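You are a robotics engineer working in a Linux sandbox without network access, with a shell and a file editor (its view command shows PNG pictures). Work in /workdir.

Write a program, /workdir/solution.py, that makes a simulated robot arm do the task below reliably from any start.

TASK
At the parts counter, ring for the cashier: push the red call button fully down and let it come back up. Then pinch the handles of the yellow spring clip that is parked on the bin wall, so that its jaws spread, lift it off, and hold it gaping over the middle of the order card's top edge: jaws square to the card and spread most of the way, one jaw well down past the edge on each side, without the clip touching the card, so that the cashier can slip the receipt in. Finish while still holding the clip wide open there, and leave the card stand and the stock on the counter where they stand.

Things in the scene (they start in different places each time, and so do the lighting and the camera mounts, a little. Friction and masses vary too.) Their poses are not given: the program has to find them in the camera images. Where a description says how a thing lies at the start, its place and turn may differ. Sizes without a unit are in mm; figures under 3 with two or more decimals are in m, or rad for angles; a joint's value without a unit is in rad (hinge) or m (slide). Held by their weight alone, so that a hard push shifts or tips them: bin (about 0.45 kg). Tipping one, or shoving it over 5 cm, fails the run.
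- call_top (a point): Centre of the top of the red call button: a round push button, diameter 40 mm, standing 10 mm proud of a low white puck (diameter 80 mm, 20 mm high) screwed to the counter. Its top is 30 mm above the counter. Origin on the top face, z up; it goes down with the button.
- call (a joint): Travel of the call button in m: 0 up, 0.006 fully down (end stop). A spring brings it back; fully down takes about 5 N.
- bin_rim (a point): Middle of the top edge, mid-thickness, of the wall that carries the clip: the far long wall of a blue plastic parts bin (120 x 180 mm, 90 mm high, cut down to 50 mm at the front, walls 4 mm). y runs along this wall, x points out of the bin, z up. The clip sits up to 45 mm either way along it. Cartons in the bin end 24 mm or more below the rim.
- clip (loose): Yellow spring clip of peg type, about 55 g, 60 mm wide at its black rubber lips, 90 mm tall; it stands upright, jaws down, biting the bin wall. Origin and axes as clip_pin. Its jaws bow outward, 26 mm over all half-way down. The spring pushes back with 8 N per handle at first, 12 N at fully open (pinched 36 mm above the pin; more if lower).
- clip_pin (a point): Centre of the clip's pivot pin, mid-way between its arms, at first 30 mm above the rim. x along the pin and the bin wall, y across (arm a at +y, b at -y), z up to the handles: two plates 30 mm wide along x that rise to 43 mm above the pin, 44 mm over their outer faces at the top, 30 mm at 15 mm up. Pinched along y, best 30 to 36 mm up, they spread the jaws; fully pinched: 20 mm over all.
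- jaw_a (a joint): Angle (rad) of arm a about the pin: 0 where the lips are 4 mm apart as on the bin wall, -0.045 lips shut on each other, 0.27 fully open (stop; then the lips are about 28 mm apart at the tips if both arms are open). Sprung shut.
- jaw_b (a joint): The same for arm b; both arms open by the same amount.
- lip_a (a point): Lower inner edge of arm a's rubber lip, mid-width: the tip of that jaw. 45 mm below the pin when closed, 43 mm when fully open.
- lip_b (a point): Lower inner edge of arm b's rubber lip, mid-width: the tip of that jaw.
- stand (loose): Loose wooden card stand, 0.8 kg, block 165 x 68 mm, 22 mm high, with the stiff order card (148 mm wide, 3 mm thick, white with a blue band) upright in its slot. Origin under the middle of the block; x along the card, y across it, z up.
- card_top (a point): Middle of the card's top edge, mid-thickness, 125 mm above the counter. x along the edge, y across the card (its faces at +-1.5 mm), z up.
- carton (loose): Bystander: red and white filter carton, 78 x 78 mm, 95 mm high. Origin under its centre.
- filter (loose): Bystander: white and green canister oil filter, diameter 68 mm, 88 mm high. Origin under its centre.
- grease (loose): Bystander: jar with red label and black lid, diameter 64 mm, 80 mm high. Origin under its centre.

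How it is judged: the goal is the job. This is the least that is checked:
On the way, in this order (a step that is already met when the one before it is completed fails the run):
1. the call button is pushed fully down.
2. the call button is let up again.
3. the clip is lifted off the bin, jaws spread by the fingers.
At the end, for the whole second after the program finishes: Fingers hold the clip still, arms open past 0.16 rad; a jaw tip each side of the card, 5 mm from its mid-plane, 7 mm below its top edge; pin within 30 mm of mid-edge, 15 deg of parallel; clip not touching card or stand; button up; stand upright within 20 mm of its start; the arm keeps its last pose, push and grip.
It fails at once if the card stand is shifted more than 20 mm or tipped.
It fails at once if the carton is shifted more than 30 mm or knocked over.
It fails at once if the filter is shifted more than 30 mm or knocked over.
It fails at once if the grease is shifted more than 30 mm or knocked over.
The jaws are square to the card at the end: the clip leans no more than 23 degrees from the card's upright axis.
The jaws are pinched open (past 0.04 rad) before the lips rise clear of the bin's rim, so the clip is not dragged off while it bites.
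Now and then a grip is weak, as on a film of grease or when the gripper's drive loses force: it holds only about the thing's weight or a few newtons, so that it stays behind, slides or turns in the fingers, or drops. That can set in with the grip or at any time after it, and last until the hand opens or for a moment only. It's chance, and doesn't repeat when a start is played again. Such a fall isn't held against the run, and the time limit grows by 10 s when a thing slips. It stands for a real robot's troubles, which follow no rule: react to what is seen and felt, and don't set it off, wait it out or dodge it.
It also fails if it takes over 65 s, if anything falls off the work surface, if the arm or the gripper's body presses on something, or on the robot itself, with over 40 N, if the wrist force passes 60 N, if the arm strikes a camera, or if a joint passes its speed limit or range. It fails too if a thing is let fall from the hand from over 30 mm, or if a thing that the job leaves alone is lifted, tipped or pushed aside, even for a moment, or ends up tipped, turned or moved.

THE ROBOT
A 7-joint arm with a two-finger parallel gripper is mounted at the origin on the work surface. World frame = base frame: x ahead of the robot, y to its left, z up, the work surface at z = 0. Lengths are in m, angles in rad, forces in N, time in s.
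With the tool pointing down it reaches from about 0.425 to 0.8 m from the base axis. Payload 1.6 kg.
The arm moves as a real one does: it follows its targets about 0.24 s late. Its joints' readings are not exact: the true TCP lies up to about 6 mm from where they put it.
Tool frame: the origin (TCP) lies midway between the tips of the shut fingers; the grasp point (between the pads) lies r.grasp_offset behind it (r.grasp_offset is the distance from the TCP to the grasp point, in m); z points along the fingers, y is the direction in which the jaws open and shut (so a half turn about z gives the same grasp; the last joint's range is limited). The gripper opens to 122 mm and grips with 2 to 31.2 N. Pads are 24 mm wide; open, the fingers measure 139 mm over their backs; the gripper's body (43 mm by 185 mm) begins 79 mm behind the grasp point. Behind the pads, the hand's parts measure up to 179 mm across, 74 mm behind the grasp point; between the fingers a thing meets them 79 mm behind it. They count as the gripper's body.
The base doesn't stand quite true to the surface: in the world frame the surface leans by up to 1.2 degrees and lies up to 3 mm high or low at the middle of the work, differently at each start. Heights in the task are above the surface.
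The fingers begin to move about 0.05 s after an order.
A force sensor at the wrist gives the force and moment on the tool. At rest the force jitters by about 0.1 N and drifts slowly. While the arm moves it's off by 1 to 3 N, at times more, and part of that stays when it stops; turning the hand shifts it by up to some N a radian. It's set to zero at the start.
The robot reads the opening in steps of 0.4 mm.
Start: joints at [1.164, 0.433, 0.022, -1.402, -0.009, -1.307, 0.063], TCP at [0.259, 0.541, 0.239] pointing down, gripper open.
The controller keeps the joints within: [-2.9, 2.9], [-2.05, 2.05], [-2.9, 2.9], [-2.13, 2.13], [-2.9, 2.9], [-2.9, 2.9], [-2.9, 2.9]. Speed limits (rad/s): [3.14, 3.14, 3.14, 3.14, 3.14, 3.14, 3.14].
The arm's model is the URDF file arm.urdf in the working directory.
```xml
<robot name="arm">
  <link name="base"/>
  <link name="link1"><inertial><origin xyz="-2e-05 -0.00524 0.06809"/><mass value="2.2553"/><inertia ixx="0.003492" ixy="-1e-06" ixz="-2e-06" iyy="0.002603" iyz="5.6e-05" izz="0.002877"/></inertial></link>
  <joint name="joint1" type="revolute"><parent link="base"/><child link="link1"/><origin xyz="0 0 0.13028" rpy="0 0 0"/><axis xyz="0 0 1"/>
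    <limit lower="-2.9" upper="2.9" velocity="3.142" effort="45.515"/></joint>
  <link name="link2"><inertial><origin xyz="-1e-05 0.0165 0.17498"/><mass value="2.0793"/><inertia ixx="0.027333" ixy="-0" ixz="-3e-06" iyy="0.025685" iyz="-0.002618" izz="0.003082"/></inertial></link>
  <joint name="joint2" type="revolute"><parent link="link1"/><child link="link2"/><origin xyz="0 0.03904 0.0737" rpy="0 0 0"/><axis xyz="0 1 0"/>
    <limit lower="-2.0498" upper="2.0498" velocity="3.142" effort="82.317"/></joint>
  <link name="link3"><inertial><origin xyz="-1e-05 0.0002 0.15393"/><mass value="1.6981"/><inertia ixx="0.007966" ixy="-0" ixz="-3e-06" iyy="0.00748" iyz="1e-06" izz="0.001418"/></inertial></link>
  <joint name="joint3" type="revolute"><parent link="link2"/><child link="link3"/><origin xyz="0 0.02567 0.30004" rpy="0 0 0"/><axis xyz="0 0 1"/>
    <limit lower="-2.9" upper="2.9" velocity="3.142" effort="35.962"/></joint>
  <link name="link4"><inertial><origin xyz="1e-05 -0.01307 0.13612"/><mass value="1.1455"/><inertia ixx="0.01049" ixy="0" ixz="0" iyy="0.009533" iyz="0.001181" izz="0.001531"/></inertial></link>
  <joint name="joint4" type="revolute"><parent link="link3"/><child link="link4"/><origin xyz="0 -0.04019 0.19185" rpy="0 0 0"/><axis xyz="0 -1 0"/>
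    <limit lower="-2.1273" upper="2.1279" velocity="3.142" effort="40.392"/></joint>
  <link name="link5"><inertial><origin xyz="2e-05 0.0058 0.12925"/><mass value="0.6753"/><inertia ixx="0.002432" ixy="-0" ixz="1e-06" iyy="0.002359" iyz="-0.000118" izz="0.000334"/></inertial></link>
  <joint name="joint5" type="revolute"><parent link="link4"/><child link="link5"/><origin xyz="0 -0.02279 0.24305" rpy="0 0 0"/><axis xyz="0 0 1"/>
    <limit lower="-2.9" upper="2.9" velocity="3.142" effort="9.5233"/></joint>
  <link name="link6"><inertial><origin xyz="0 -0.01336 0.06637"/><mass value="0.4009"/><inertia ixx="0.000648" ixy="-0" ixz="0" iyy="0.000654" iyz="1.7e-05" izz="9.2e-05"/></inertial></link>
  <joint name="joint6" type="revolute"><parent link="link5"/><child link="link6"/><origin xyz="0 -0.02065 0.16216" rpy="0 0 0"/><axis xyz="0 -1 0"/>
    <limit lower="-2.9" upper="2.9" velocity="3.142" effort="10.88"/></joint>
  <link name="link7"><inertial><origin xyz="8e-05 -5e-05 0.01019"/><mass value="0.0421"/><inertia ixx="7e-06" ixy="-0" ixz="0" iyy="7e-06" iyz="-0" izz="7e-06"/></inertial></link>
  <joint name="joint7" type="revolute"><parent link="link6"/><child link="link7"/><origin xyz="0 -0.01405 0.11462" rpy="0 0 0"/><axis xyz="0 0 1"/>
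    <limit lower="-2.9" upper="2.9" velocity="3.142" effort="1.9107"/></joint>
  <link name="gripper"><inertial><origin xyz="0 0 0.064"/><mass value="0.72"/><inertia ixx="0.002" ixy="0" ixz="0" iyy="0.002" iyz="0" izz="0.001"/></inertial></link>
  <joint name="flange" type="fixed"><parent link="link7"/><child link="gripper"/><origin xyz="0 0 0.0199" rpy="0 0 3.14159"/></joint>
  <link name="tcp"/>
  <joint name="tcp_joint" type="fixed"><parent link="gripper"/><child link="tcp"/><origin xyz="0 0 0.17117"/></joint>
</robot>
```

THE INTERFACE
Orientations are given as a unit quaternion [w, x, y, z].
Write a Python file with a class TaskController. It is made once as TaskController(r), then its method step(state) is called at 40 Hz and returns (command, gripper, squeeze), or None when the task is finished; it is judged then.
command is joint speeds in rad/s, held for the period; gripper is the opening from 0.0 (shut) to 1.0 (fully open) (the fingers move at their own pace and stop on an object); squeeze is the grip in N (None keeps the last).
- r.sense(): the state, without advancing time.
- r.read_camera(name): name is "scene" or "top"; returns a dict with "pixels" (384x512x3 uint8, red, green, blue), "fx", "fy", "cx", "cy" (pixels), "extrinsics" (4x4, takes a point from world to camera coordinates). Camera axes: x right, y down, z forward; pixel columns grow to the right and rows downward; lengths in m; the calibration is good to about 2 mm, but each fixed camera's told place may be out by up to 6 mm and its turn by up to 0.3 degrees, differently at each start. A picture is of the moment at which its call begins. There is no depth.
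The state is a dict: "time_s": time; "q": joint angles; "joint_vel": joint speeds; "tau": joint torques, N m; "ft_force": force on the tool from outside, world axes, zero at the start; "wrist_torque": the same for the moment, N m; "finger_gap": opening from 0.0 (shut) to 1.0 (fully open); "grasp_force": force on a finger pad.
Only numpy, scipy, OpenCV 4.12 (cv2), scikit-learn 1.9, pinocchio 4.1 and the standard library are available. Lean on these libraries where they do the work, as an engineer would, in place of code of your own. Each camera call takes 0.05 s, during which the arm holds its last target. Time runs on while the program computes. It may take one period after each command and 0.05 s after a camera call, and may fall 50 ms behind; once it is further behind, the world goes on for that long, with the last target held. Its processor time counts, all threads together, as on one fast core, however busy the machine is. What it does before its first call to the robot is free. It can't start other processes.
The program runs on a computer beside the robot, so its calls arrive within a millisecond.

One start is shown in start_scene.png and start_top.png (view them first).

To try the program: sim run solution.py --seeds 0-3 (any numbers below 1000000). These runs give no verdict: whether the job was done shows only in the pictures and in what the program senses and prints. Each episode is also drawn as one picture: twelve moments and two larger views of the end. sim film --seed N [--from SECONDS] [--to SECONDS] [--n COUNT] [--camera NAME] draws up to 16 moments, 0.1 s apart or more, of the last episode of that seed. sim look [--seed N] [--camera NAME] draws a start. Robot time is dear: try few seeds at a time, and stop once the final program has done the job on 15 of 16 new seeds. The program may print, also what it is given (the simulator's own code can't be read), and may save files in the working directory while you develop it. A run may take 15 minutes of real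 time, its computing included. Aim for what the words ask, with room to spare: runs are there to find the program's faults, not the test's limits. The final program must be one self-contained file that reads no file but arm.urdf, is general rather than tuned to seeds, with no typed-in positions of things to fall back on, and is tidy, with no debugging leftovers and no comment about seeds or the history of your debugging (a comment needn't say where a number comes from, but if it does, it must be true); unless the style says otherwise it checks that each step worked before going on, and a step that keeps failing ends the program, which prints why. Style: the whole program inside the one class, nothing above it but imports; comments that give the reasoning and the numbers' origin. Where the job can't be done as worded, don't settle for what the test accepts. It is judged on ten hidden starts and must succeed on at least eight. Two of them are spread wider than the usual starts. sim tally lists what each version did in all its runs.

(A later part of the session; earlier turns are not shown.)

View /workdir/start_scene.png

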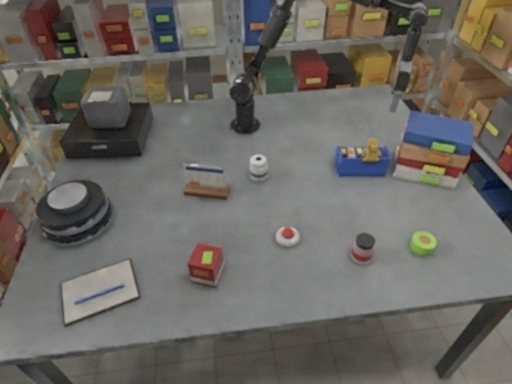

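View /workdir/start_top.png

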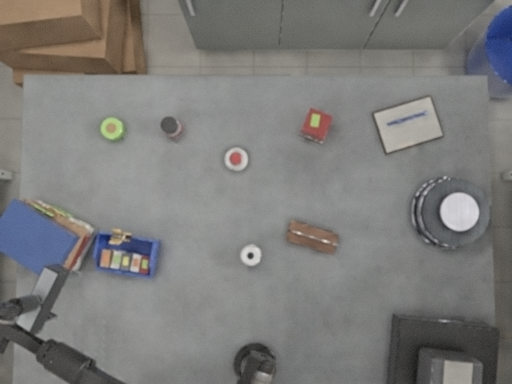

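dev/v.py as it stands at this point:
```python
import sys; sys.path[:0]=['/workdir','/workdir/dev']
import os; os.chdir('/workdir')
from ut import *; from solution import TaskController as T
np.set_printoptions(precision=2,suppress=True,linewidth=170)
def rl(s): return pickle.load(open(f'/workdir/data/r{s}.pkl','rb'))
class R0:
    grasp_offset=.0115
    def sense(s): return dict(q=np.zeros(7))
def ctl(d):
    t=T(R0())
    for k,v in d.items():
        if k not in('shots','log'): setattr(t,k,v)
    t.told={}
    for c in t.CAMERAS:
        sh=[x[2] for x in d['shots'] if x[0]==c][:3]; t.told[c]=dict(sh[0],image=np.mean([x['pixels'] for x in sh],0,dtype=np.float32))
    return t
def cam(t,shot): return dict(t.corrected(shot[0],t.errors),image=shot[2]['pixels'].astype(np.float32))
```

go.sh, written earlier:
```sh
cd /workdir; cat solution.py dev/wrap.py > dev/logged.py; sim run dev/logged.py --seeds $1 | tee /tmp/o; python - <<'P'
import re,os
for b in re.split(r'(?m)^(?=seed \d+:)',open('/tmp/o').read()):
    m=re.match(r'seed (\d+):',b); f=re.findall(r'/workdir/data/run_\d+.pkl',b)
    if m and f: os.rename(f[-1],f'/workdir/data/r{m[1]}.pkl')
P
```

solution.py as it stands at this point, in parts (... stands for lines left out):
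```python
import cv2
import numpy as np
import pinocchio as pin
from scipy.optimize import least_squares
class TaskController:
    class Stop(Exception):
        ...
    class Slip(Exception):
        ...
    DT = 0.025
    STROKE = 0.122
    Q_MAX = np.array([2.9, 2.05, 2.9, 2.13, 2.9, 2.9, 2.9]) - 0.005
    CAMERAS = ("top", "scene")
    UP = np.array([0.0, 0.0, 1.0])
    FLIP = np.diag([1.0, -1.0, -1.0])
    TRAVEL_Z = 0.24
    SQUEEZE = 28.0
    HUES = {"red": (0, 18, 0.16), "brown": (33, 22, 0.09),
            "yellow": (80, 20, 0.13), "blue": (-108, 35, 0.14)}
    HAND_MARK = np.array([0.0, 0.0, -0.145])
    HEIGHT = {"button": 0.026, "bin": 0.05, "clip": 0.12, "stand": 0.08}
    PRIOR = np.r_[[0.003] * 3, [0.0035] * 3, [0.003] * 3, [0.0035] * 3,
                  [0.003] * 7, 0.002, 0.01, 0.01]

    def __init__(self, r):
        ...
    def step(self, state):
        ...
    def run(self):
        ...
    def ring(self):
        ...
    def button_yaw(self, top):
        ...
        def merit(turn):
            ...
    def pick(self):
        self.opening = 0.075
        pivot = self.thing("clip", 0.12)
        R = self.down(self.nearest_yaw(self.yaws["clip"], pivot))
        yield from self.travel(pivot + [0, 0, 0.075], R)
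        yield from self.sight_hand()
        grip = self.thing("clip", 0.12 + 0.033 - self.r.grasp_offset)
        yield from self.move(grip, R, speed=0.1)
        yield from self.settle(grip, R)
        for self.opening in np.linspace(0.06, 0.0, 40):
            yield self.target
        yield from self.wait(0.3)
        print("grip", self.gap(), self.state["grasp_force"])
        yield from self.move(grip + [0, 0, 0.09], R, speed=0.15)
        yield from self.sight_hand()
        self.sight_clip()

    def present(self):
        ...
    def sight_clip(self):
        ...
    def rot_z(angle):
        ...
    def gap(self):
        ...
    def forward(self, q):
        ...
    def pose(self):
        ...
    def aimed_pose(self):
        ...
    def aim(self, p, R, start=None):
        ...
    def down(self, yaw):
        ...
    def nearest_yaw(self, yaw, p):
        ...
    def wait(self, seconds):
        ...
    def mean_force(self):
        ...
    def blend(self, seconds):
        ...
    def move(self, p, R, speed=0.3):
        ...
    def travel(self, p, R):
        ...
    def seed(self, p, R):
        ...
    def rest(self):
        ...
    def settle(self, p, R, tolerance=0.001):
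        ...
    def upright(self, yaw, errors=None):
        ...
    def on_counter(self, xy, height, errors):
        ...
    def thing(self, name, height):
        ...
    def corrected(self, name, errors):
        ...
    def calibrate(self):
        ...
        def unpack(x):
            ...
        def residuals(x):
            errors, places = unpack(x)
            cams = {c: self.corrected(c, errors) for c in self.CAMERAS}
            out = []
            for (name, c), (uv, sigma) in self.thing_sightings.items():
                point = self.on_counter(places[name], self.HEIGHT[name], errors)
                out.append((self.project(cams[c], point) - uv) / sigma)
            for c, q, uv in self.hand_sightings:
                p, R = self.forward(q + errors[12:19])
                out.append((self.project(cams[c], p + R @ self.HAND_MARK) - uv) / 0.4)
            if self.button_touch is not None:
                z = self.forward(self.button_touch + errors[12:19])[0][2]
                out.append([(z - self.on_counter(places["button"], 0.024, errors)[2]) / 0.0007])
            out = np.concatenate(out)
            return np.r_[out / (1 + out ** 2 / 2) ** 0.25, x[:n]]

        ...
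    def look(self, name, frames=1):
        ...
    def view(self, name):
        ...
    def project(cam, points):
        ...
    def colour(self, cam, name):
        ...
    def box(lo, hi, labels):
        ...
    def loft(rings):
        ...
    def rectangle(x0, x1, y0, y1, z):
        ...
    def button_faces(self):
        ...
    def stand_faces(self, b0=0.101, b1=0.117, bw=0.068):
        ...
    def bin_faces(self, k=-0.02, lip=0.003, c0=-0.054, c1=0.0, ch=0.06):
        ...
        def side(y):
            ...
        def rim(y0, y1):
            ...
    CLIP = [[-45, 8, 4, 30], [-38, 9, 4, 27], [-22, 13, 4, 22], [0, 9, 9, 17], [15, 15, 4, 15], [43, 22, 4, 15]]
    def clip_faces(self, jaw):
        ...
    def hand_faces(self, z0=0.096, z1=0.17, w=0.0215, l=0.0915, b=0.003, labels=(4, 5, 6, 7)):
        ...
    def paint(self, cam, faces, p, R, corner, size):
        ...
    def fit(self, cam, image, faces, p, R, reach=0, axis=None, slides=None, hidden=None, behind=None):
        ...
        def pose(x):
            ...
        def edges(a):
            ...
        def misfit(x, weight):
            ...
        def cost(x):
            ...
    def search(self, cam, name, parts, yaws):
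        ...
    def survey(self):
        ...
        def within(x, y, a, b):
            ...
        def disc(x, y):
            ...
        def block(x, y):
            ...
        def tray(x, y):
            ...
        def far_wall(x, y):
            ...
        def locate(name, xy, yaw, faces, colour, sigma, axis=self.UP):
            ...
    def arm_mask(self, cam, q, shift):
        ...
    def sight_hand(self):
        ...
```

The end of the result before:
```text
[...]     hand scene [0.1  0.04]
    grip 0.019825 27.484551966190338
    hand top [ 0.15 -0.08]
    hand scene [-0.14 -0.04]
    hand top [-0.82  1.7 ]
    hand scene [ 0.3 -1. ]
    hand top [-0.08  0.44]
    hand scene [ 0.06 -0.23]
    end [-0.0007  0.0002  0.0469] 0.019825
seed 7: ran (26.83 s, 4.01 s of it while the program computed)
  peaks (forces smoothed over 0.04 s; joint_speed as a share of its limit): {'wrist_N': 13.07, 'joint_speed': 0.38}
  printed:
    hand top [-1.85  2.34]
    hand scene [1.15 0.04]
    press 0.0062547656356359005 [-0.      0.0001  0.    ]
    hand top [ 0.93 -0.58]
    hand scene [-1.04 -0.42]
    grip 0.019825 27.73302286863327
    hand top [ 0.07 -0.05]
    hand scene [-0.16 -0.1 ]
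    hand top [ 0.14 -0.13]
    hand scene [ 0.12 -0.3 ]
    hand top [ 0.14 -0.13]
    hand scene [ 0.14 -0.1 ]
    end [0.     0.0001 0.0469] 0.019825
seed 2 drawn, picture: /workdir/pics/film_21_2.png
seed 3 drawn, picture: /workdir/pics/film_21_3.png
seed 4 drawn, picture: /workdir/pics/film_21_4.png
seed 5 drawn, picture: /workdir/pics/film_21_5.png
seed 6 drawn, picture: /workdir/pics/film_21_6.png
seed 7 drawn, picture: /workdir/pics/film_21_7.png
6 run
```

```bash
cd /workdir/dev; cat > t6.py <<'E'
from v import *
from scipy.optimize import least_squares
from multiprocessing import Pool
cv2.setNumThreads(1)
seeds=range(8)
def refit(a):
    s,kw=a; d=rl(s);t=ctl(d);H=[];cost={'top':0,'scene':0}
    for sh in d['shots'][6:-2]:
        c=cam(t,sh);q=sh[1]['q'];p,R=t.forward(q+t.errors[12:19])
        f,_=t.fit(c,c['image'],t.hand_faces(**kw),p,R,1.5,hidden=t.arm_mask(c,q+t.errors[12:19],0),behind=t.told[sh[0]]['image'])
        H.append((sh[0],q,t.project(c,f+R@t.HAND_MARK)));cost[sh[0]]+=t.last_cost
    return H,cost
def solve(t,g):
    names=list(t.places);n=len(t.PRIOR)
    def res(x):
        e=x[:n]*t.PRIOR;pl=dict(zip(names,.01*x[n:].reshape(-1,2)));cams={c:t.corrected(c,e) for c in t.CAMERAS};o=[]
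        for (nm,c),(uv,sg) in t.thing_sightings.items(): o.append((t.project(cams[c],t.on_counter(pl[nm],t.HEIGHT[nm],e))-uv)/sg)
        for c,q,uv in t.hand_sightings:
            p,R=t.forward(q+e[12:19]);o.append((t.project(cams[c],p+R@(t.HAND_MARK-[0,0,g[0]*1e-3]))-uv)/.4)
        o.append([(t.forward(t.button_touch+e[12:19])[0][2]-g[1]*1e-3-t.on_counter(pl['button'],.024,e)[2])/.0007])
        o=np.concatenate(o);return np.r_[o/(1+o**2/2)**.25,x[:n]]
    return least_squares(res,np.r_[t.errors/t.PRIOR,np.ravel([t.places[k] for k in names])/.01],method='lm',ftol=1e-5)
def ev(a):
    s,H,g=a;t=ctl(rl(s));t.hand_sightings=H;return solve(t,g).fun
if __name__=='__main__':
  with Pool(4) as P:
    for kw in eval(sys.argv[1]):
        o=P.map(refit,[(s,kw) for s in seeds])
        f=lambda g:np.array(P.map(ev,[(s,H,g) for s,(H,_) in zip(seeds,o)]))
        r0=f([0,0]);J=np.stack([((f(d)-r0)/3).ravel() for d in ([3,0],[0,3])],1)
        g=np.linalg.lstsq(J,-r0.ravel(),rcond=None)[0];g1=np.linalg.lstsq(J[:,:1],-r0.ravel(),rcond=None)[0];r=f(g)
        h=r[:,12:32].reshape(-1,4)*.4
        print(kw,'g',g,'+-',np.sqrt(np.diag(np.linalg.inv(J.T@J))),'only hand',g1,'chi2',(r**2).sum().round(),'rms',np.sqrt((h**2).mean(0)),'mean',h.mean(0),'img',[round(sum(c[k] for _,c in o)) for k in('top','scene')])
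    print('things mean',r[:,:12].mean(0),'\nrms',r[:,:12].std(0),'\nprior mean',r[:,33:].mean(0),'\nprior rms',np.sqrt((r[:,33:]**2).mean(0)))
E
OMP_NUM_THREADS=1 python t6.py "[dict(labels=(1,1,1,1)),dict(labels=(4,4,4,4)),dict(labels=(3,3,3,3)),dict(l=.0925),dict(l=.0905),dict(z1=.172),dict(z0=.094),dict(z0=.098),dict(b=.002),dict(w=.0205),{}]"
```

```text
{'labels': (1, 1, 1, 1)} g [-2.02  4.52] +- [1.   1.07] only hand [1.02] chi2 125.0 rms [0.21 0.28 0.14 0.19] mean [ 0.02 -0.02  0.   -0.03] img [32141, 42979]
{'labels': (4, 4, 4, 4)} g [-0.59  4.2 ] +- [1.   1.07] only hand [2.25] chi2 113.0 rms [0.16 0.3  0.1  0.14] mean [ 0.01 -0.03 -0.   -0.01] img [30869, 37083]
{'labels': (3, 3, 3, 3)} g [0.87 3.46] +- [1.01 1.04] only hand [3.3] chi2 197.0 rms [0.46 0.44 0.12 0.14] mean [ 0.06  0.01  0.04 -0.01] img [36448, 37917]
{'l': 0.0925} g [-0.67  4.12] +- [1.   1.07] only hand [2.11] chi2 114.0 rms [0.24 0.19 0.14 0.15] mean [ 0.02 -0.01 -0.   -0.02] img [27486, 37253]
{'l': 0.0905} g [-0.68  4.22] +- [1.   1.07] only hand [2.18] chi2 105.0 rms [0.2  0.15 0.15 0.15] mean [ 0.01 -0.01 -0.01 -0.02] img [24811, 35333]
{'z1': 0.172} g [-1.56  4.44] +- [1.   1.07] only hand [1.43] chi2 105.0 rms [0.21 0.17 0.12 0.13] mean [ 0.02 -0.01 -0.01 -0.02] img [25751, 36785]
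{'z0': 0.094} g [0.04 4.11] +- [1.   1.07] only hand [2.84] chi2 105.0 rms [0.21 0.16 0.12 0.14] mean [ 0.02 -0.   -0.01 -0.01] img [25537, 36743]
{'z0': 0.098} g [-1.54  4.13] +- [1.01 1.07] only hand [1.26] chi2 109.0 rms [0.19 0.13 0.15 0.23] mean [ 0.02 -0.01  0.   -0.02] img [25568, 36410]
{'b': 0.002} g [-1.26  4.28] +- [1.   1.07] only hand [1.63] chi2 104.0 rms [0.2  0.15 0.14 0.13] mean [ 0.02 -0.02  0.   -0.02] img [26300, 35892]
{'w': 0.0205} g [-0.98  4.21] +- [1.   1.07] only hand [1.86] chi2 105.0 rms [0.22 0.18 0.11 0.14] mean [-0.01 -0.02 -0.02 -0.02] img [25788, 34234]
{} g [-0.63  4.19] +- [1.   1.07] only hand [2.2] chi2 103.0 rms [0.2  0.14 0.13 0.14] mean [ 0.02 -0.01 -0.   -0.02] img [25526, 36009]
things mean [ 0.09 -0.09  0.08 -0.19  0.15 -0.03  0.16 -0.06 -0.38  0.34 -0.4   0.79] 
rms [0.16 0.24 0.18 0.45 0.3  0.24 0.32 0.36 0.44 0.18 0.53 0.58] 
prior mean [ 0.16 -0.2  -0.09 -0.08 -0.05 -0.51  0.3   0.25 -0.42  0.2  -0.01 -0.27  0.49  0.4   0.48  0.52  0.07  0.31  0.    0.43 -0.    0.69] 
prior rms [0.53 0.65 0.63 0.43 0.46 0.76 0.67 0.34 0.57 0.35 0.6  0.6  0.61 0.5  0.55 0.57 0.1  0.33 0.   0.79 0.35 0.99]
```

```bash
cd /workdir/dev; cat > t7.py <<'E'
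from v import *
ims=[]
for s in range(8):
    d=rl(s);t=ctl(d)
    L=d['log'];i0=[i for i,l in enumerate(L) if l[0]['grasp_force']>20 and l[0]['finger_gap']>.1][0]
    g=np.array([(l[0]['finger_gap']*122,l[0]['grasp_force']) for l in L[i0+3:]]);F=np.array([l[0]['ft_force'] for l in L])
    print(s,g.min(0),g.max(0),'dF',F[i0+3:i0+15].mean(0)-F[i0-30:i0-22].mean(0),np.abs(F[i0-22:i0]-F[i0-30:i0-22].mean(0)).max(0))
    T_=np.array([l[0]['time_s'] for l in L]);Z=np.array([l[3] for l in L]);j=np.where(Z[:,2]>Z[-1,2]+.03)[0][-1]
    print('   descent',np.abs(F[j:]-F[-5:].mean(0)).max(0), 'lateral',np.abs(Z[j:,:2]-Z[-1,:2]).max(0)*1e3,'slack',(L[-1][0]['q']-L[-1][1])*1e3)
    for sh in [x for x in d['shots'] if x[0]=='scene'][5:8]:
        c=cam(t,sh);p,R=t.forward(sh[1]['q']+t.errors[12:19])
        ims.append(crop(c['image'],proj(c,p+R[:,2]*.03),22,7))
save('t.png',grid(ims,6))
E
python t7.py
```

View /workdir/pics/t.png

```text
0 [19.44 27.87] [19.44 27.87] dF [ 0.02  0.17 -0.59] [0.6  0.48 0.96]
   descent [0.82 0.73 0.57] lateral [0.12 0.13] slack [-4.08 -0.25 -3.94  7.63 -3.68 -3.35 -1.39]
1 [19.44 27.91] [19.44 27.91] dF [-0.1  -0.03 -0.34] [0.33 0.29 0.77]
   descent [0.83 0.67 0.91] lateral [0.14 0.14] slack [-3.38 -0.15 -4.2   0.29 -3.48 -2.75 -0.31]
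2 [19.44 27.96] [19.44 27.96] dF [-0.    0.05 -0.39] [1.29 1.35 1.01]
   descent [0.9  0.62 0.85] lateral [0.12 0.44] slack [ 0.8  -0.14 -4.34  0.27 -3.55 -2.63 -1.17]
3 [19.82 27.34] [19.82 27.34] dF [ 0.09 -0.11 -0.46] [0.94 0.53 0.84]
   descent [0.86 0.71 0.53] lateral [0.76 0.97] slack [  4.55 -10.25  -4.24   8.85  -6.43  -3.39   1.56]
4 [20.21 26.86] [20.21 26.87] dF [ 0.07 -0.24 -0.76] [0.76 0.71 1.08]
   descent [0.95 0.82 0.53] lateral [0.11 0.08] slack [-4.42 -0.15 -3.87  0.31 -3.51 -2.71 -1.2 ]
5 [19.44 27.85] [19.44 27.86] dF [-0.01  0.05 -0.39] [0.56 0.78 0.87]
   descent [0.82 0.67 0.94] lateral [0.31 0.32] slack [-3.91 -9.64 -4.69  0.9  -3.91 -1.27 -1.19]
6 [19.82 27.48] [19.82 27.49] dF [-0.06 -0.25 -0.55] [0.82 0.37 1.04]
   descent [0.66 0.57 0.98] lateral [0.25 0.52] slack [-3.96 -0.21 -3.89  7.67 -3.43 -3.17 -0.63]
7 [19.82 27.73] [19.82 27.73] dF [ 0.06 -0.11 -0.56] [1.19 0.87 1.11]
   descent [0.92 0.67 0.64] lateral [0.11 0.08] slack [ 4.32 -0.16 -4.05  0.28 -5.57 -2.61 -1.03]
```

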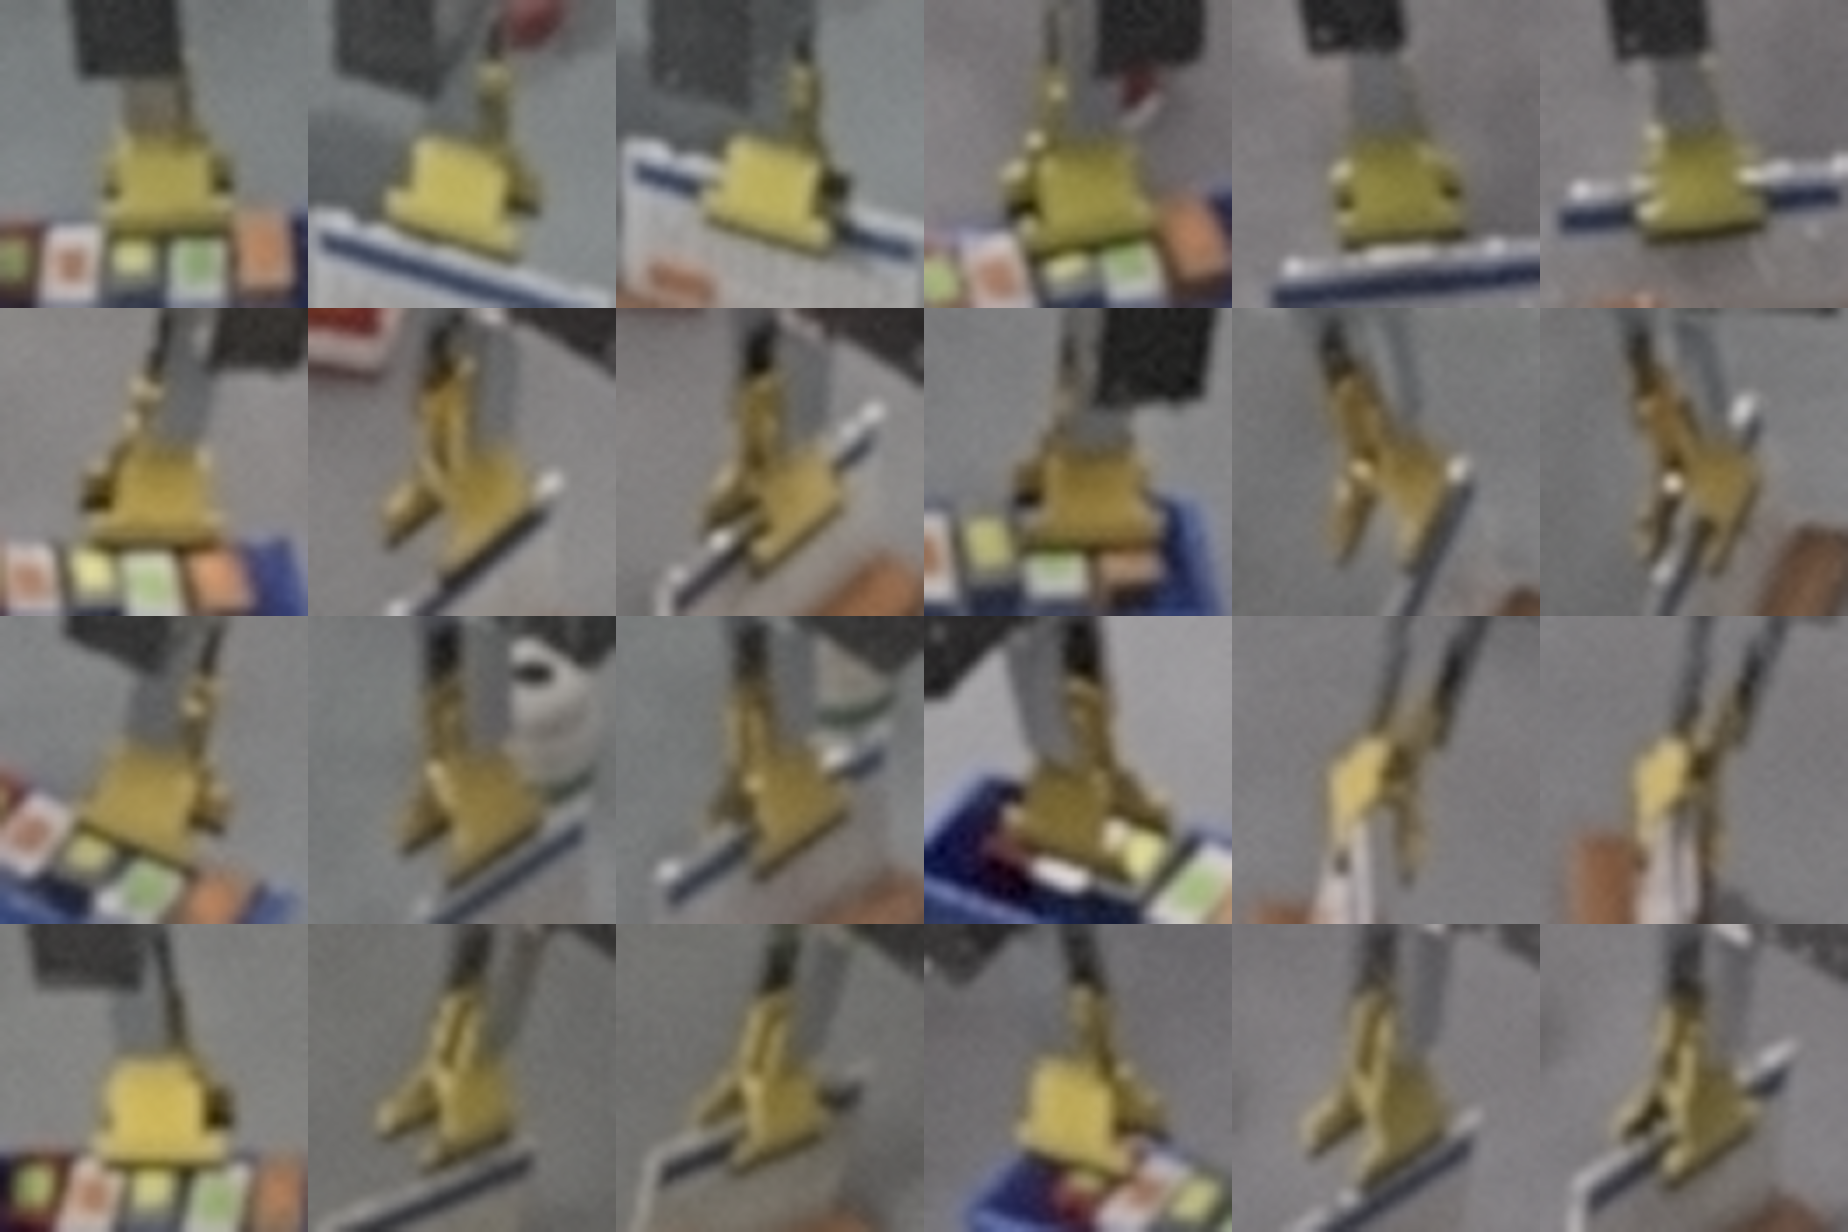

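```bash
cd /workdir; python - <<'E'
s=open('solution.py').read()
s=s.replace('self.on_counter(places["button"], 0.024, errors)','self.on_counter(places["button"], 0.028, errors)')
s=s.replace('0.12 + 0.033 - self.r.grasp_offset','0.12 + 0.035 - self.r.grasp_offset').replace('0.047]','0.049]')
s=s.replace('"yellow": (80, 20, 0.13)','"yellow": (74, 25, 0.13)')
open('solution.py','w').write(s)
E
cat > dev/probe.py <<'E'
_B2=TaskController
class TaskController(_B2):
    def feel(s,p,R,d,skip,far,thr):
        yield from s.move(p+d*skip,R,speed=.03); yield from s.wait(.4)
        z=yield from s.mean_force(); h=[]
        for k in np.arange(skip,far,.003*s.DT):
            yield s.aim(p+d*k,R); h.append(-(s.state['ft_force']-z)@d)
            if np.mean(h[-4:])>thr and len(h)>4: break
        out=(s.pose()[0]-p)@d
        yield from s.move(p,R,speed=.05); return out
    def run(s):
        yield from super().run()
        _,R=s.aimed_pose(); p=s.pose()[0]
        a=yield from s.feel(p,R,R[:,1],.006,.022,.6)
        b=yield from s.feel(p,R,-R[:,1],.006,.022,.6)
        c=yield from s.feel(p,R,R[:,2],.004,.026,1.)
        print('PROBE mm',round(a*1e3,1),round(b*1e3,1),'below',round(c*1e3,1))
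        if STAND:
            g=s.on_counter(np.array(STAND),.085,s.errors)
            yield from s.travel(g,R); yield from s.settle(g,R)
            z=yield from s.mean_force()
            for k in np.arange(0,.03,.006*s.DT):
                yield s.aim(g-[0,0,k],R)
                if s.state['ft_force'][2]-z[2]>1.2: break
            print('touch',s.pose()[0]-s.on_counter(np.array(STAND),0,s.errors))
            yield from s.move(s.pose()[0]+[0,0,.002],R)
            for s.opening in np.linspace(.018,.075,50): yield s.target
            yield from s.move(g+[0,0,.15],R); s.look('scene')
            yield from s.travel(np.array([.4,.45,.25]),R); yield from s.rest(); s.look('scene'); s.look('top')
            s.opening=0
            yield from s.travel(g+R[:,1]*.05-[0,0,.01],R); yield from s.move(g-R[:,1]*.0-[0,0,.01],R,speed=.05)
            yield from s.travel(np.array([.4,.45,.25]),R); yield from s.rest()
E
sed -i 's#cat solution.py dev/wrap.py#cat solution.py $2 dev/wrap.py#' dev/go.sh
(echo 'STAND=(.55,.17)'; cat dev/probe.py) > /tmp/p1.py; (echo 'STAND=None'; cat dev/probe.py) > /tmp/p2.py
bash dev/go.sh 8 /tmp/p1.py | grep -v 'data/run\|hand '; bash dev/go.sh 9-12 /tmp/p2.py | grep -v 'data/run\|hand '
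```

```text
seed 8: ran (65.51 s, 4.31 s of it while the program computed)
  peaks (forces smoothed over 0.04 s; joint_speed as a share of its limit): {'wrist_N': 13.23, 'joint_speed': 0.36}
  printed:
    press 0.006097841332914744 [-0.0001  0.0003 -0.002 ]
    grip 0.01944375 27.9669052362442
    end [-0.0005 -0.0011  0.0513] 0.01944375
    PROBE mm 11.6 7.6 below 18.8
    touch [ 0.0004 -0.0005  0.0707]
seed 8 drawn, picture: /workdir/pics/film_22_8.png
1 run
seed 9: ran (42.67 s, 3.77 s of it while the program computed)
  peaks (forces smoothed over 0.04 s; joint_speed as a share of its limit): {'wrist_N': 13.81, 'joint_speed': 0.39}
  printed:
    press 0.006142444142347353 [-0.0006  0.0009 -0.0015]
    grip 0.019825 27.68911510705948
    end [-0.     -0.0008  0.0489] 0.019825
    PROBE mm 15.0 6.2 below 17.1
seed 10: ran (40.67 s, 4.14 s of it while the program computed)
  peaks (forces smoothed over 0.04 s; joint_speed as a share of its limit): {'wrist_N': 13.52, 'joint_speed': 0.38}
  printed:
    press 0.00620022659760136 [-0.0003  0.0004  0.0015]
    grip 0.01944375 27.994877994060516
    end [0.     0.0002 0.0489] 0.01944375
    PROBE mm 11.3 9.9 below 17.7
seed 11: ran (40.45 s, 4.15 s of it while the program computed)
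  peaks (forces smoothed over 0.04 s; joint_speed as a share of its limit): {'wrist_N': 14.38, 'joint_speed': 0.37}
  printed:
    press 0.006163860354631123 [-0.0001 -0.0005 -0.0036]
    grip 0.01944375 27.910319566726685
    end [-0.0001  0.      0.0489] 0.01944375
    PROBE mm 8.4 11.0 below 14.3
seed 12: ran (40.34 s, 3.67 s of it while the program computed)
  peaks (forces smoothed over 0.04 s; joint_speed as a share of its limit): {'wrist_N': 14.81, 'joint_speed': 0.44}
  printed:
    press 0.006135170322387418 [ 0.0002 -0.0003 -0.0027]
    grip 0.01944375 27.93511211872101
    end [-0.0001 -0.0008  0.0488] 0.01944375
    PROBE mm 9.2 11.7 below 13.9
seed 9 drawn, picture: /workdir/pics/film_26_9.png
seed 10 drawn, picture: /workdir/pics/film_26_10.png
seed 11 drawn, picture: /workdir/pics/film_26_11.png
seed 12 drawn, picture: /workdir/pics/film_26_12.png
4 run
```

View /workdir/pics/film_22_8.png

```bash
cd /workdir/dev; cat > t8.py <<'E'
from v import *
d=rl(8);t=ctl(d);ims=[]
for sh in d['shots'][-5:]:
    c=cam(t,sh);ims.append(crop(c['image'],proj(c,np.array([.55,.17,.03])),30,6));print(sh[0],sh[1]['time_s'])
save('t.png',grid(ims,5))
for s in (8,9,10,11,12):
  d=rl(s);t=ctl(d);print(s,np.degrees(t.yaws['stand']),t.places['stand'],t.errors/t.PRIOR)
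  L=d['log'];g=np.array([(l[0]['finger_gap']*122,l[0]['grasp_force']) for l in L if l[2]==0 and l[0]['finger_gap']>.1 and l[0]['grasp_force']>20]);print(g.min(0),g.max(0))
d=rl(9)
for st,q,o,p in d['log'][::4]:
    if st['time_s']>26: print(round(st['time_s'],2),p*1e3,st['ft_force'])
E
python t8.py
```

View /workdir/pics/t.png

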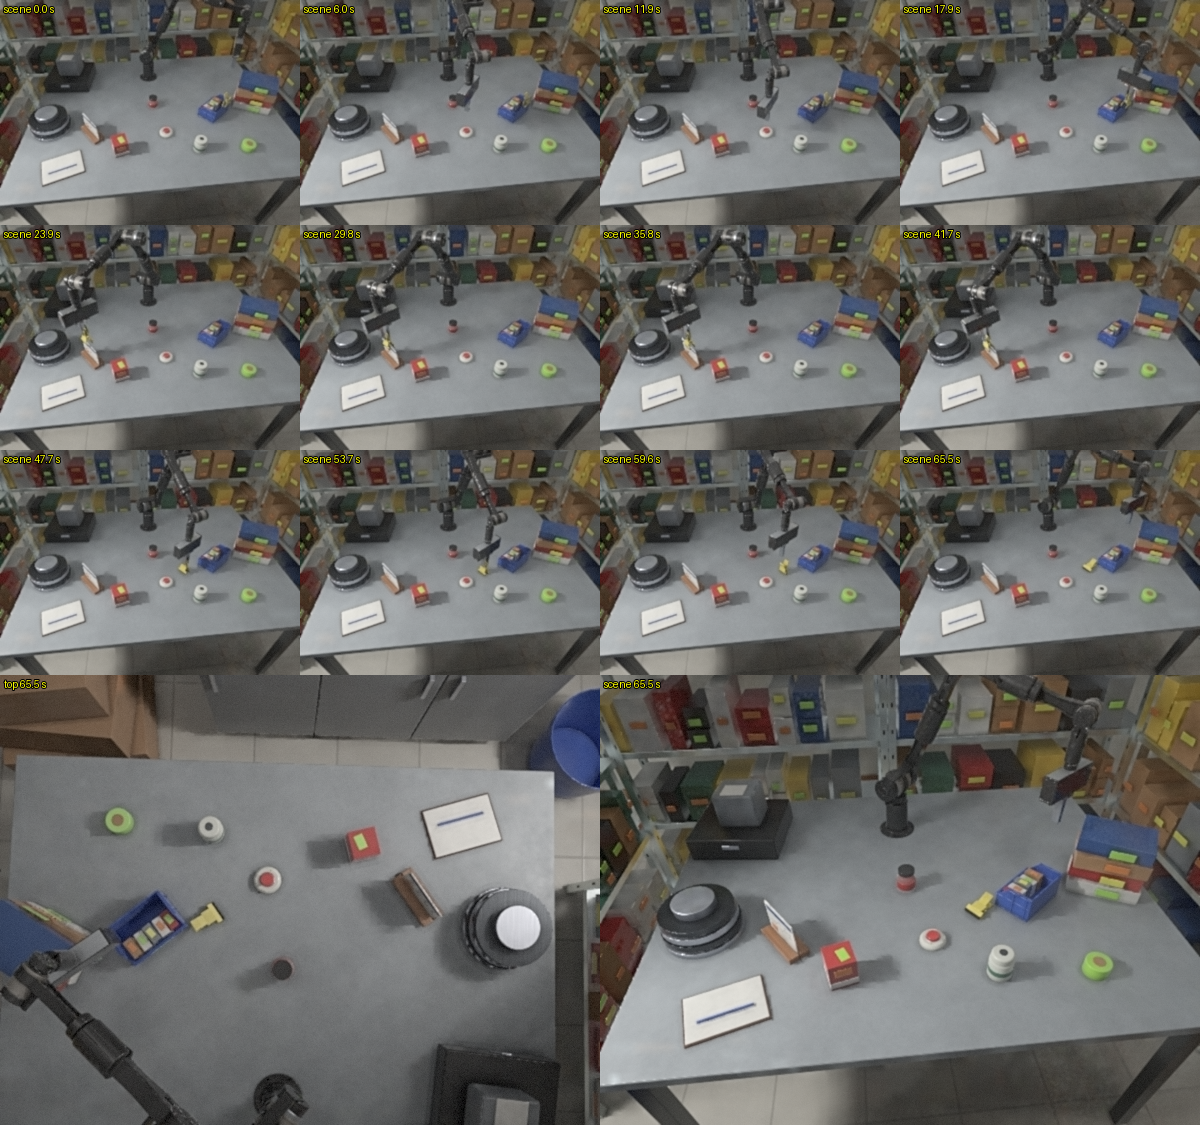

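```text
scene 55.5333
scene 57.5833
top 57.6333
top 64.1083
scene 64.1583
8 35.63520665313764 [ 0.58 -0.39] [ 0.38 -0.01 -0.02  0.31  0.01 -0.45 -0.87 -0.13  0.64  0.35  1.3  -0.68 -0.    0.52  0.38  0.67 -0.02  0.53  0.   -0.21 -0.56 -0.12]
[19.44 27.95] [19.44 27.98]
9 -30.100536418634682 [0.64 0.11] [ 1.1  -0.12  0.03 -0.44 -0.87 -0.8   0.17  0.59 -0.77  0.35  0.01 -0.03  0.7   0.22  0.52  0.73  0.08  0.41  0.    0.38 -0.66 -1.08]
[19.82 27.67] [19.82 27.76]
10 87.10798581072724 [ 0.56 -0.12] [ 0.05 -0.26  0.32 -0.09 -0.1  -0.58 -0.21  0.77 -0.01  0.94  0.39 -0.42  0.35  0.64  0.4   0.52  0.04  0.36  0.    0.67 -0.48  0.69]
[19.44 27.99] [19.44 28.  ]
11 -33.705151719977316 [ 0.52 -0.19] [-0.7  -0.03 -0.69 -0.15  0.89 -0.69  0.29 -0.34 -0.04 -0.56  0.12 -0.08  0.31 -0.53  0.33  0.95  0.04  0.28  0.   -1.01  0.56 -0.18]
[19.44 27.91] [19.44 27.92]
12 0.5030794748142383 [ 0.61 -0.05] [ 0.35 -0.77  0.03 -0.81 -0.22 -0.58 -0.78  0.38  0.4   0.36  1.    0.38  0.24  0.41  0.17  0.16  0.01  0.19  0.   -0.01 -0.08 -1.47]
[19.44 27.93] [19.44 27.94]
26.01 [642.91 109.34 173.12] [-0.3   0.26  0.12]
26.11 [642.9  109.33 173.01] [-0.31  0.15  0.1 ]
26.21 [642.88 109.34 172.95] [-0.29  0.13  0.09]
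26.31 [642.87 109.33 172.9 ] [-0.19  0.2   0.04]
26.67 [642.8  109.47 172.82] [-0.39  0.15 -0.02]
26.77 [642.8  109.49 172.82] [-0.44  0.35  0.03]
26.87 [642.8  109.46 172.69] [-0.3   0.38  0.09]
26.97 [642.78 109.48 172.07] [-0.09  0.19  0.17]
27.07 [642.46 109.4  170.9 ] [ 0.07 -0.05  0.29]
27.17 [642.85 109.7  170.51] [-0.28  0.02 -0.26]
27.27 [644.66 110.46 171.46] [-0.28  0.29  0.2 ]
27.37 [645.85 111.33 172.  ] [-0.12 -0.1   0.22]
27.47 [646.09 112.19 172.33] [0.27 0.17 0.27]
27.57 [646.02 113.21 172.51] [-0.2   0.01  0.13]
27.67 [645.91 114.19 172.62] [-0.15  0.38  0.13]
27.77 [645.83 114.67 172.68] [ 0.05  0.3  -0.06]
27.87 [645.8  114.96 172.7 ] [-0.11  0.29 -0.29]
27.97 [645.85 115.16 172.72] [-0.26  0.2   0.05]
28.07 [645.95 115.36 172.72] [-0.28  0.22 -0.19]
28.17 [646.09 115.53 172.72] [-0.19  0.27  0.11]
28.27 [646.23 115.73 172.72] [-0.1   0.18 -0.13]
28.37 [646.38 115.93 172.72] [0.01 0.2  0.  ]
28.47 [646.54 116.15 172.72] [-0.23  0.17  0.08]
28.57 [646.69 116.4  172.71] [-0.07  0.26 -0.18]
28.67 [646.84 116.65 172.71] [-0.17  0.34  0.01]
28.77 [646.99 116.91 172.71] [-0.39  0.23  0.09]
28.87 [647.14 117.17 172.71] [-0.3   0.08 -0.11]
28.97 [647.29 117.43 172.7 ] [-0.17  0.17 -0.24]
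29.07 [647.46 117.6  172.71] [-0.34  0.2  -0.04]
29.17 [647.61 117.89 172.7 ] [-0.17  0.12 -0.05]
29.27 [647.76 118.14 172.7 ] [-0.15  0.09  0.05]
29.37 [647.91 118.4  172.69] [-0.24  0.28 -0.02]
29.47 [648.06 118.66 172.69] [-0.08 -0.05 -0.06]
29.57 [648.21 118.92 172.69] [-0.22 -0.02 -0.09]
29.67 [648.36 119.19 172.68] [-0.28  0.04  0.04]
29.77 [648.51 119.45 172.68] [-0.27  0.11  0.12]
29.87 [648.66 119.7  172.68] [-0.49  0.05  0.05]
29.97 [648.81 119.96 172.67] [-0.24  0.38  0.04]
30.07 [648.96 120.23 172.67] [-0.26  0.37  0.13]
30.17 [649.11 120.49 172.66] [-0.09  0.23  0.03]
30.27 [649.27 120.75 172.66] [-0.06  0.17  0.24]
30.37 [649.41 121.01 172.66] [-0.07  0.26 -0.07]
30.47 [649.57 121.27 172.65] [-0.29  0.24  0.04]
30.57 [649.71 121.53 172.65] [-0.38  0.18 -0.04]
30.67 [649.87 121.79 172.64] [-0.14  0.32 -0.01]
30.77 [650.02 122.05 172.64] [-0.15  0.41  0.2 ]
30.87 [650.07 122.13 172.63] [-0.22  0.1   0.16]
30.97 [650.12 122.11 172.64] [-0.28  0.27  0.15]
31.07 [650.13 122.17 172.63] [-0.3   0.28 -0.  ]
31.17 [650.17 122.14 172.62] [-0.43  0.25 -0.  ]
31.27 [650.3  122.09 172.61] [-0.46  0.28  0.01]
31.37 [650.42 122.23 172.59] [-0.69  0.07  0.24]
31.47 [650.47 122.42 172.56] [-1.03 -0.29  0.63]
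31.57 [650.57 122.52 172.53] [-1.34 -0.64  0.48]
31.67 [650.66 122.53 172.52] [-1.53 -0.34  0.61]
31.77 [650.83 122.58 172.48] [-2.37 -0.8   0.95]
31.87 [651.08 121.97 171.06] [-1.1  -0.59  0.89]
31.97 [649.93 120.36 168.27] [ 0.41  0.33 -0.07]
32.07 [646.9  116.98 169.45] [0.11 0.63 0.04]
32.17 [644.47 113.3  170.93] [-0.54  0.41 -0.24]
32.27 [643.29 110.55 171.93] [-0.38  0.07 -0.  ]
32.37 [642.64 109.77 172.47] [-0.37  0.49 -0.18]
32.47 [641.9  108.1  172.79] [-0.16  0.42  0.27]
32.57 [641.1  106.41 172.96] [-0.61  0.53  0.24]
32.67 [640.49 105.09 173.05] [-0.24  0.31 -0.27]
32.77 [640.12 104.6  173.03] [-0.12  0.16  0.02]
32.87 [639.99 104.41 173.  ] [0.01 0.3  0.11]
32.97 [639.98 104.41 172.98] [-0.05  0.26  0.15]
33.07 [639.98 104.4  172.94] [-0.15  0.13  0.01]
33.17 [639.99 104.37 172.93] [-0.14  0.08  0.09]
33.27 [639.99 104.36 172.92] [-0.08  0.27 -0.13]
33.37 [639.98 104.36 172.91] [-0.14  0.24 -0.03]
33.47 [639.95 104.35 172.91] [-0.17  0.21 -0.08]
33.57 [640.   104.17 172.9 ] [-0.19  0.51 -0.04]
33.67 [640.03 104.17 172.87] [-0.15  0.37 -0.02]
33.77 [639.96 104.08 172.89] [0.03 0.49 0.13]
33.87 [639.82 104.08 172.91] [ 0.38  0.42 -0.13]
33.97 [639.48 104.29 173.02] [0.38 0.48 0.1 ]
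34.07 [639.08 104.52 173.11] [0.42 0.6  0.06]
34.17 [638.71 104.73 173.13] [0.49 0.51 0.03]
34.27 [638.36 104.94 173.11] [ 0.82  0.48 -0.23]
34.37 [637.98 105.12 173.07] [0.53 0.92 0.03]
34.47 [638.01 104.73 173.06] [ 0.55  1.7  -0.03]
34.57 [638.   104.63 173.06] [ 0.63  2.1  -0.1 ]
34.67 [637.87 104.64 173.08] [1.2  2.46 0.01]
34.77 [637.63 104.16 173.66] [ 0.58  1.34 -1.22]
34.87 [639.43 103.71 176.26] [-0.01  0.35 -0.15]
34.97 [641.36 104.03 176.14] [-0.27  0.23  0.01]
35.07 [642.1  104.46 174.72] [-0.08  0.19 -0.2 ]
35.17 [642.43 105.02 172.94] [-0.6   0.34  0.35]
35.27 [643.05 105.91 171.4 ] [-0.12  0.46  0.39]
35.37 [643.49 106.88 170.45] [-0.43  0.1  -0.17]
35.47 [643.67 107.96 169.98] [-0.77  0.33  0.01]
35.57 [643.67 109.09 169.78] [-0.46  0.21 -0.24]
35.67 [643.68 109.69 169.72] [-0.16  0.35  0.07]
35.77 [643.68 110.01 169.71] [-0.3   0.24 -0.06]
35.87 [643.68 110.13 169.71] [-0.52  0.3  -0.07]
35.97 [643.71 110.15 169.7 ] [-0.53  0.45 -0.04]
36.07 [643.69 110.14 169.6 ] [-0.05  0.33  0.13]
36.17 [643.19 110.05 169.01] [-0.02  0.43  0.03]
36.27 [642.98 110.   168.43] [-0.31  0.41  0.16]
36.37 [642.84 109.97 167.97] [-0.37  0.38  0.21]
36.47 [642.77 109.96 167.63] [-0.35  0.17  0.28]
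36.57 [642.73 109.95 167.31] [-0.47  0.42  0.13]
36.67 [642.7  109.96 167.02] [-0.39  0.45 -0.06]
36.77 [642.69 109.95 166.71] [-0.25  0.33  0.16]
36.87 [642.68 109.96 166.42] [-0.13  0.26  0.18]
36.97 [642.67 109.96 166.11] [-0.22  0.41  0.13]
37.07 [642.67 109.97 165.81] [-0.28  0.34  0.19]
37.17 [642.66 109.96 165.51] [-0.45  0.5   0.18]
37.27 [642.66 109.97 165.22] [-0.32  0.36  0.13]
37.37 [642.66 109.97 164.91] [-0.16  0.37  0.13]
37.47 [642.65 109.98 164.61] [-0.06  0.37  0.04]
37.57 [642.65 109.97 164.31] [-0.21  0.4   0.02]
37.67 [642.64 109.99 164.01] [-0.14  0.46  0.02]
37.77 [642.64 109.97 163.71] [-0.18  0.49 -0.07]
37.87 [642.64 110.   163.41] [-0.21  0.47 -0.03]
37.97 [642.63 109.98 163.11] [0.   0.35 0.01]
38.07 [642.63 110.   162.81] [-0.05  0.27  0.09]
38.17 [642.63 109.99 162.51] [-0.18  0.56 -0.08]
38.27 [642.62 110.01 162.21] [-0.19  0.38  0.11]
38.37 [642.62 110.   161.91] [-0.1   0.41  0.05]
38.47 [642.62 110.01 161.61] [-0.2   0.33 -0.12]
38.57 [642.62 110.   161.31] [-0.13  0.25  0.01]
38.67 [642.61 110.02 161.01] [-0.18  0.31 -0.03]
38.77 [642.61 110.01 160.71] [-0.09  0.13  0.06]
38.87 [642.6  110.02 160.41] [-0.1   0.31 -0.02]
38.97 [642.65 109.69 160.1 ] [-0.2   0.23  0.19]
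39.07 [642.72 109.11 159.84] [-0.2   0.33  0.24]
39.17 [642.76 108.86 159.53] [0.03 0.34 0.08]
39.27 [642.76 108.82 159.23] [-0.14  0.43 -0.07]
39.37 [642.76 108.85 158.93] [0.   0.26 0.02]
39.47 [642.76 108.83 158.63] [-0.19  0.34  0.11]
39.57 [642.75 108.85 158.33] [-0.06  0.4  -0.07]
39.67 [642.75 108.85 158.03] [-0.19  0.26  0.07]
39.77 [642.75 108.86 157.73] [-0.2   0.42 -0.1 ]
39.87 [642.74 108.85 157.43] [-0.18  0.45 -0.03]
39.97 [642.76 108.79 157.14] [-0.31  0.42  0.06]
40.07 [642.77 108.75 156.84] [-0.27  0.47  0.  ]
40.17 [642.76 108.78 156.54] [-0.3   0.23  0.05]
40.27 [642.76 108.76 156.24] [-0.22  0.27  0.19]
40.37 [642.75 108.78 155.94] [-0.34  0.23  0.11]
40.47 [642.76 108.77 155.83] [-0.26  0.21  0.71]
40.57 [642.77 108.76 155.76] [-0.46  0.33  1.1 ]
40.67 [642.77 108.75 155.7 ] [-0.29  0.3   1.68]
40.77 [642.77 108.76 155.67] [-0.29  0.38  1.93]
40.87 [642.77 108.76 155.67] [-0.3   0.37  1.88]
40.97 [642.25 108.29 155.45] [-0.08 -0.31  0.55]
41.07 [639.52 107.74 155.44] [-0.53  0.15 -0.39]
41.17 [638.95 107.88 158.36] [-0.25  0.01  0.58]
41.27 [641.42 108.73 161.42] [-0.7   0.36 -0.25]
```

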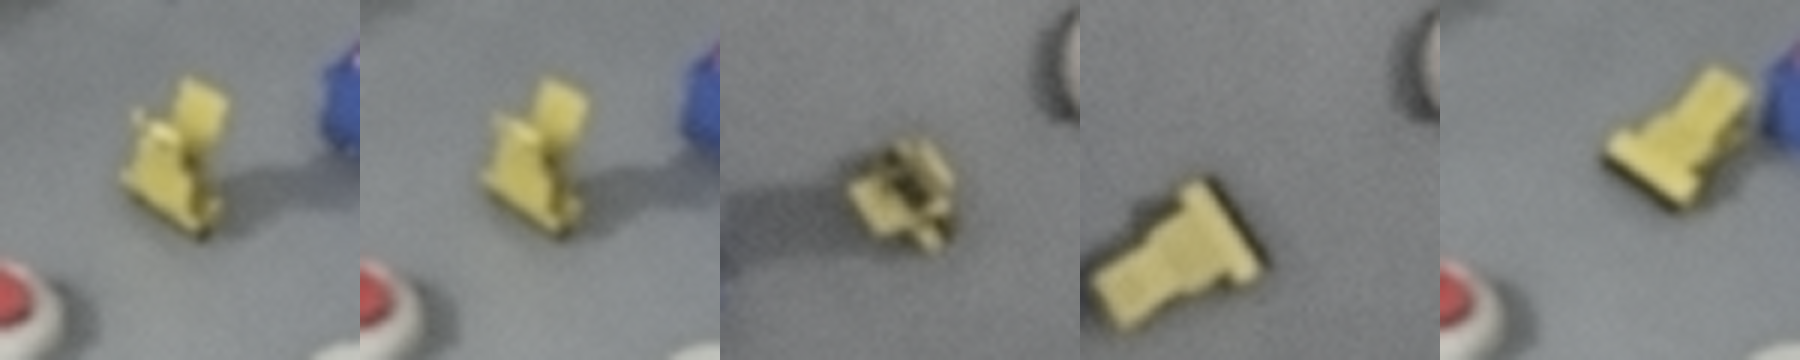

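```bash
cd /workdir/dev; cat > t9.py <<'E'
from v import *
ims=[]
for s in (9,8):
    d=rl(s);t=ctl(d);t.calibrate();print(t.solution.fun[:33])
    for c in t.CAMERAS:
        ims.append(overlay(t,t.corrected(c,t.errors),t.stand_faces(),t.thing('stand',.08),t.upright(t.yaws['stand']),32,7))
    for sh in d['shots'][14:16]:
        c=cam(t,sh);p,R=t.forward(sh[1]['q']+t.errors[12:19])
        if sh[0]=='top': ims.append(overlay(t,c,t.hand_faces(),p,R,45,5)[:448,:448])
        else: ims.append(overlay(t,c,t.clip_faces(.27)[:2]+t.clip_faces(.27)[22:24],p+R[:,2]*.0265,R@t.FLIP,16,14))
save('t.png',grid(ims,4))
E
python t9.py
```

View /workdir/pics/t.png

```text
[-0.11 -0.   -0.12  0.05  0.16 -0.16  0.15 -0.26 -0.77  0.45 -0.87  0.71  0.21  0.11  0.38  0.23  0.34 -0.43  0.43 -0.12 -0.33 -0.17  0.44 -0.86  2.34  2.03 -0.42  0.02
 -0.41 -0.19 -0.41  0.31  0.04]
[ 0.06 -0.12  0.04 -0.17  0.23  0.19  0.26  0.31  0.56  0.53  0.78  0.54  0.48 -0.42 -0.77  1.06 -0.04 -0.34 -0.21 -0.37 -0.33  0.19 -0.69 -0.72 -0.96 -0.28  0.58 -0.72
 -0.19  0.31 -0.1  -0.26 -0.37]
```

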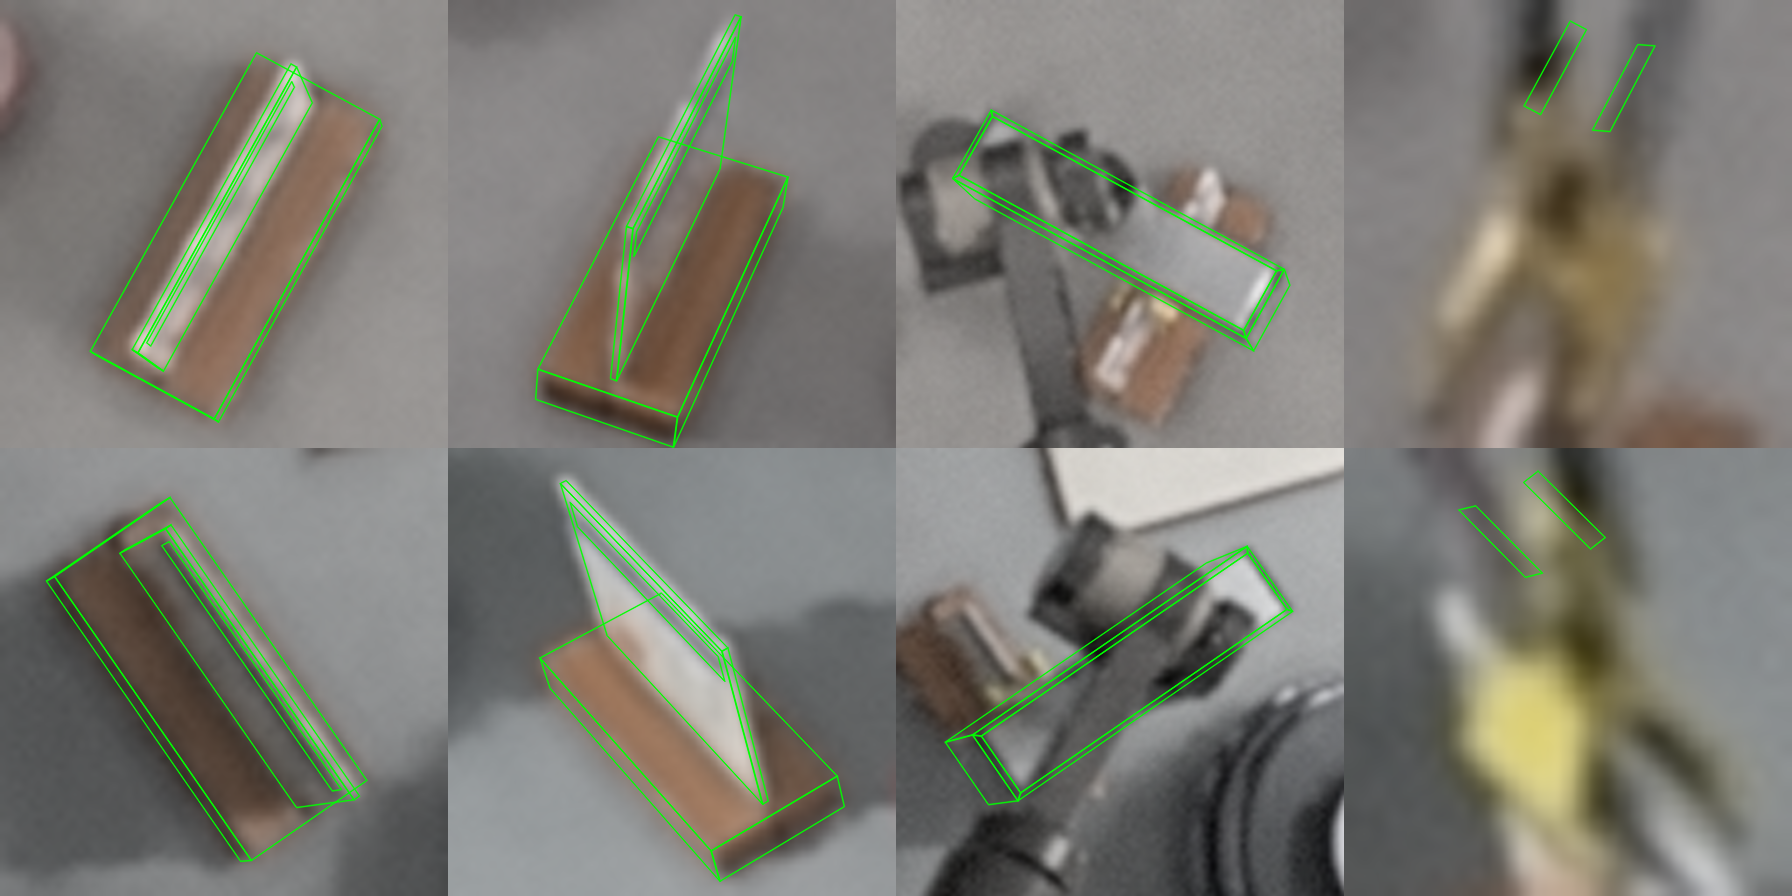

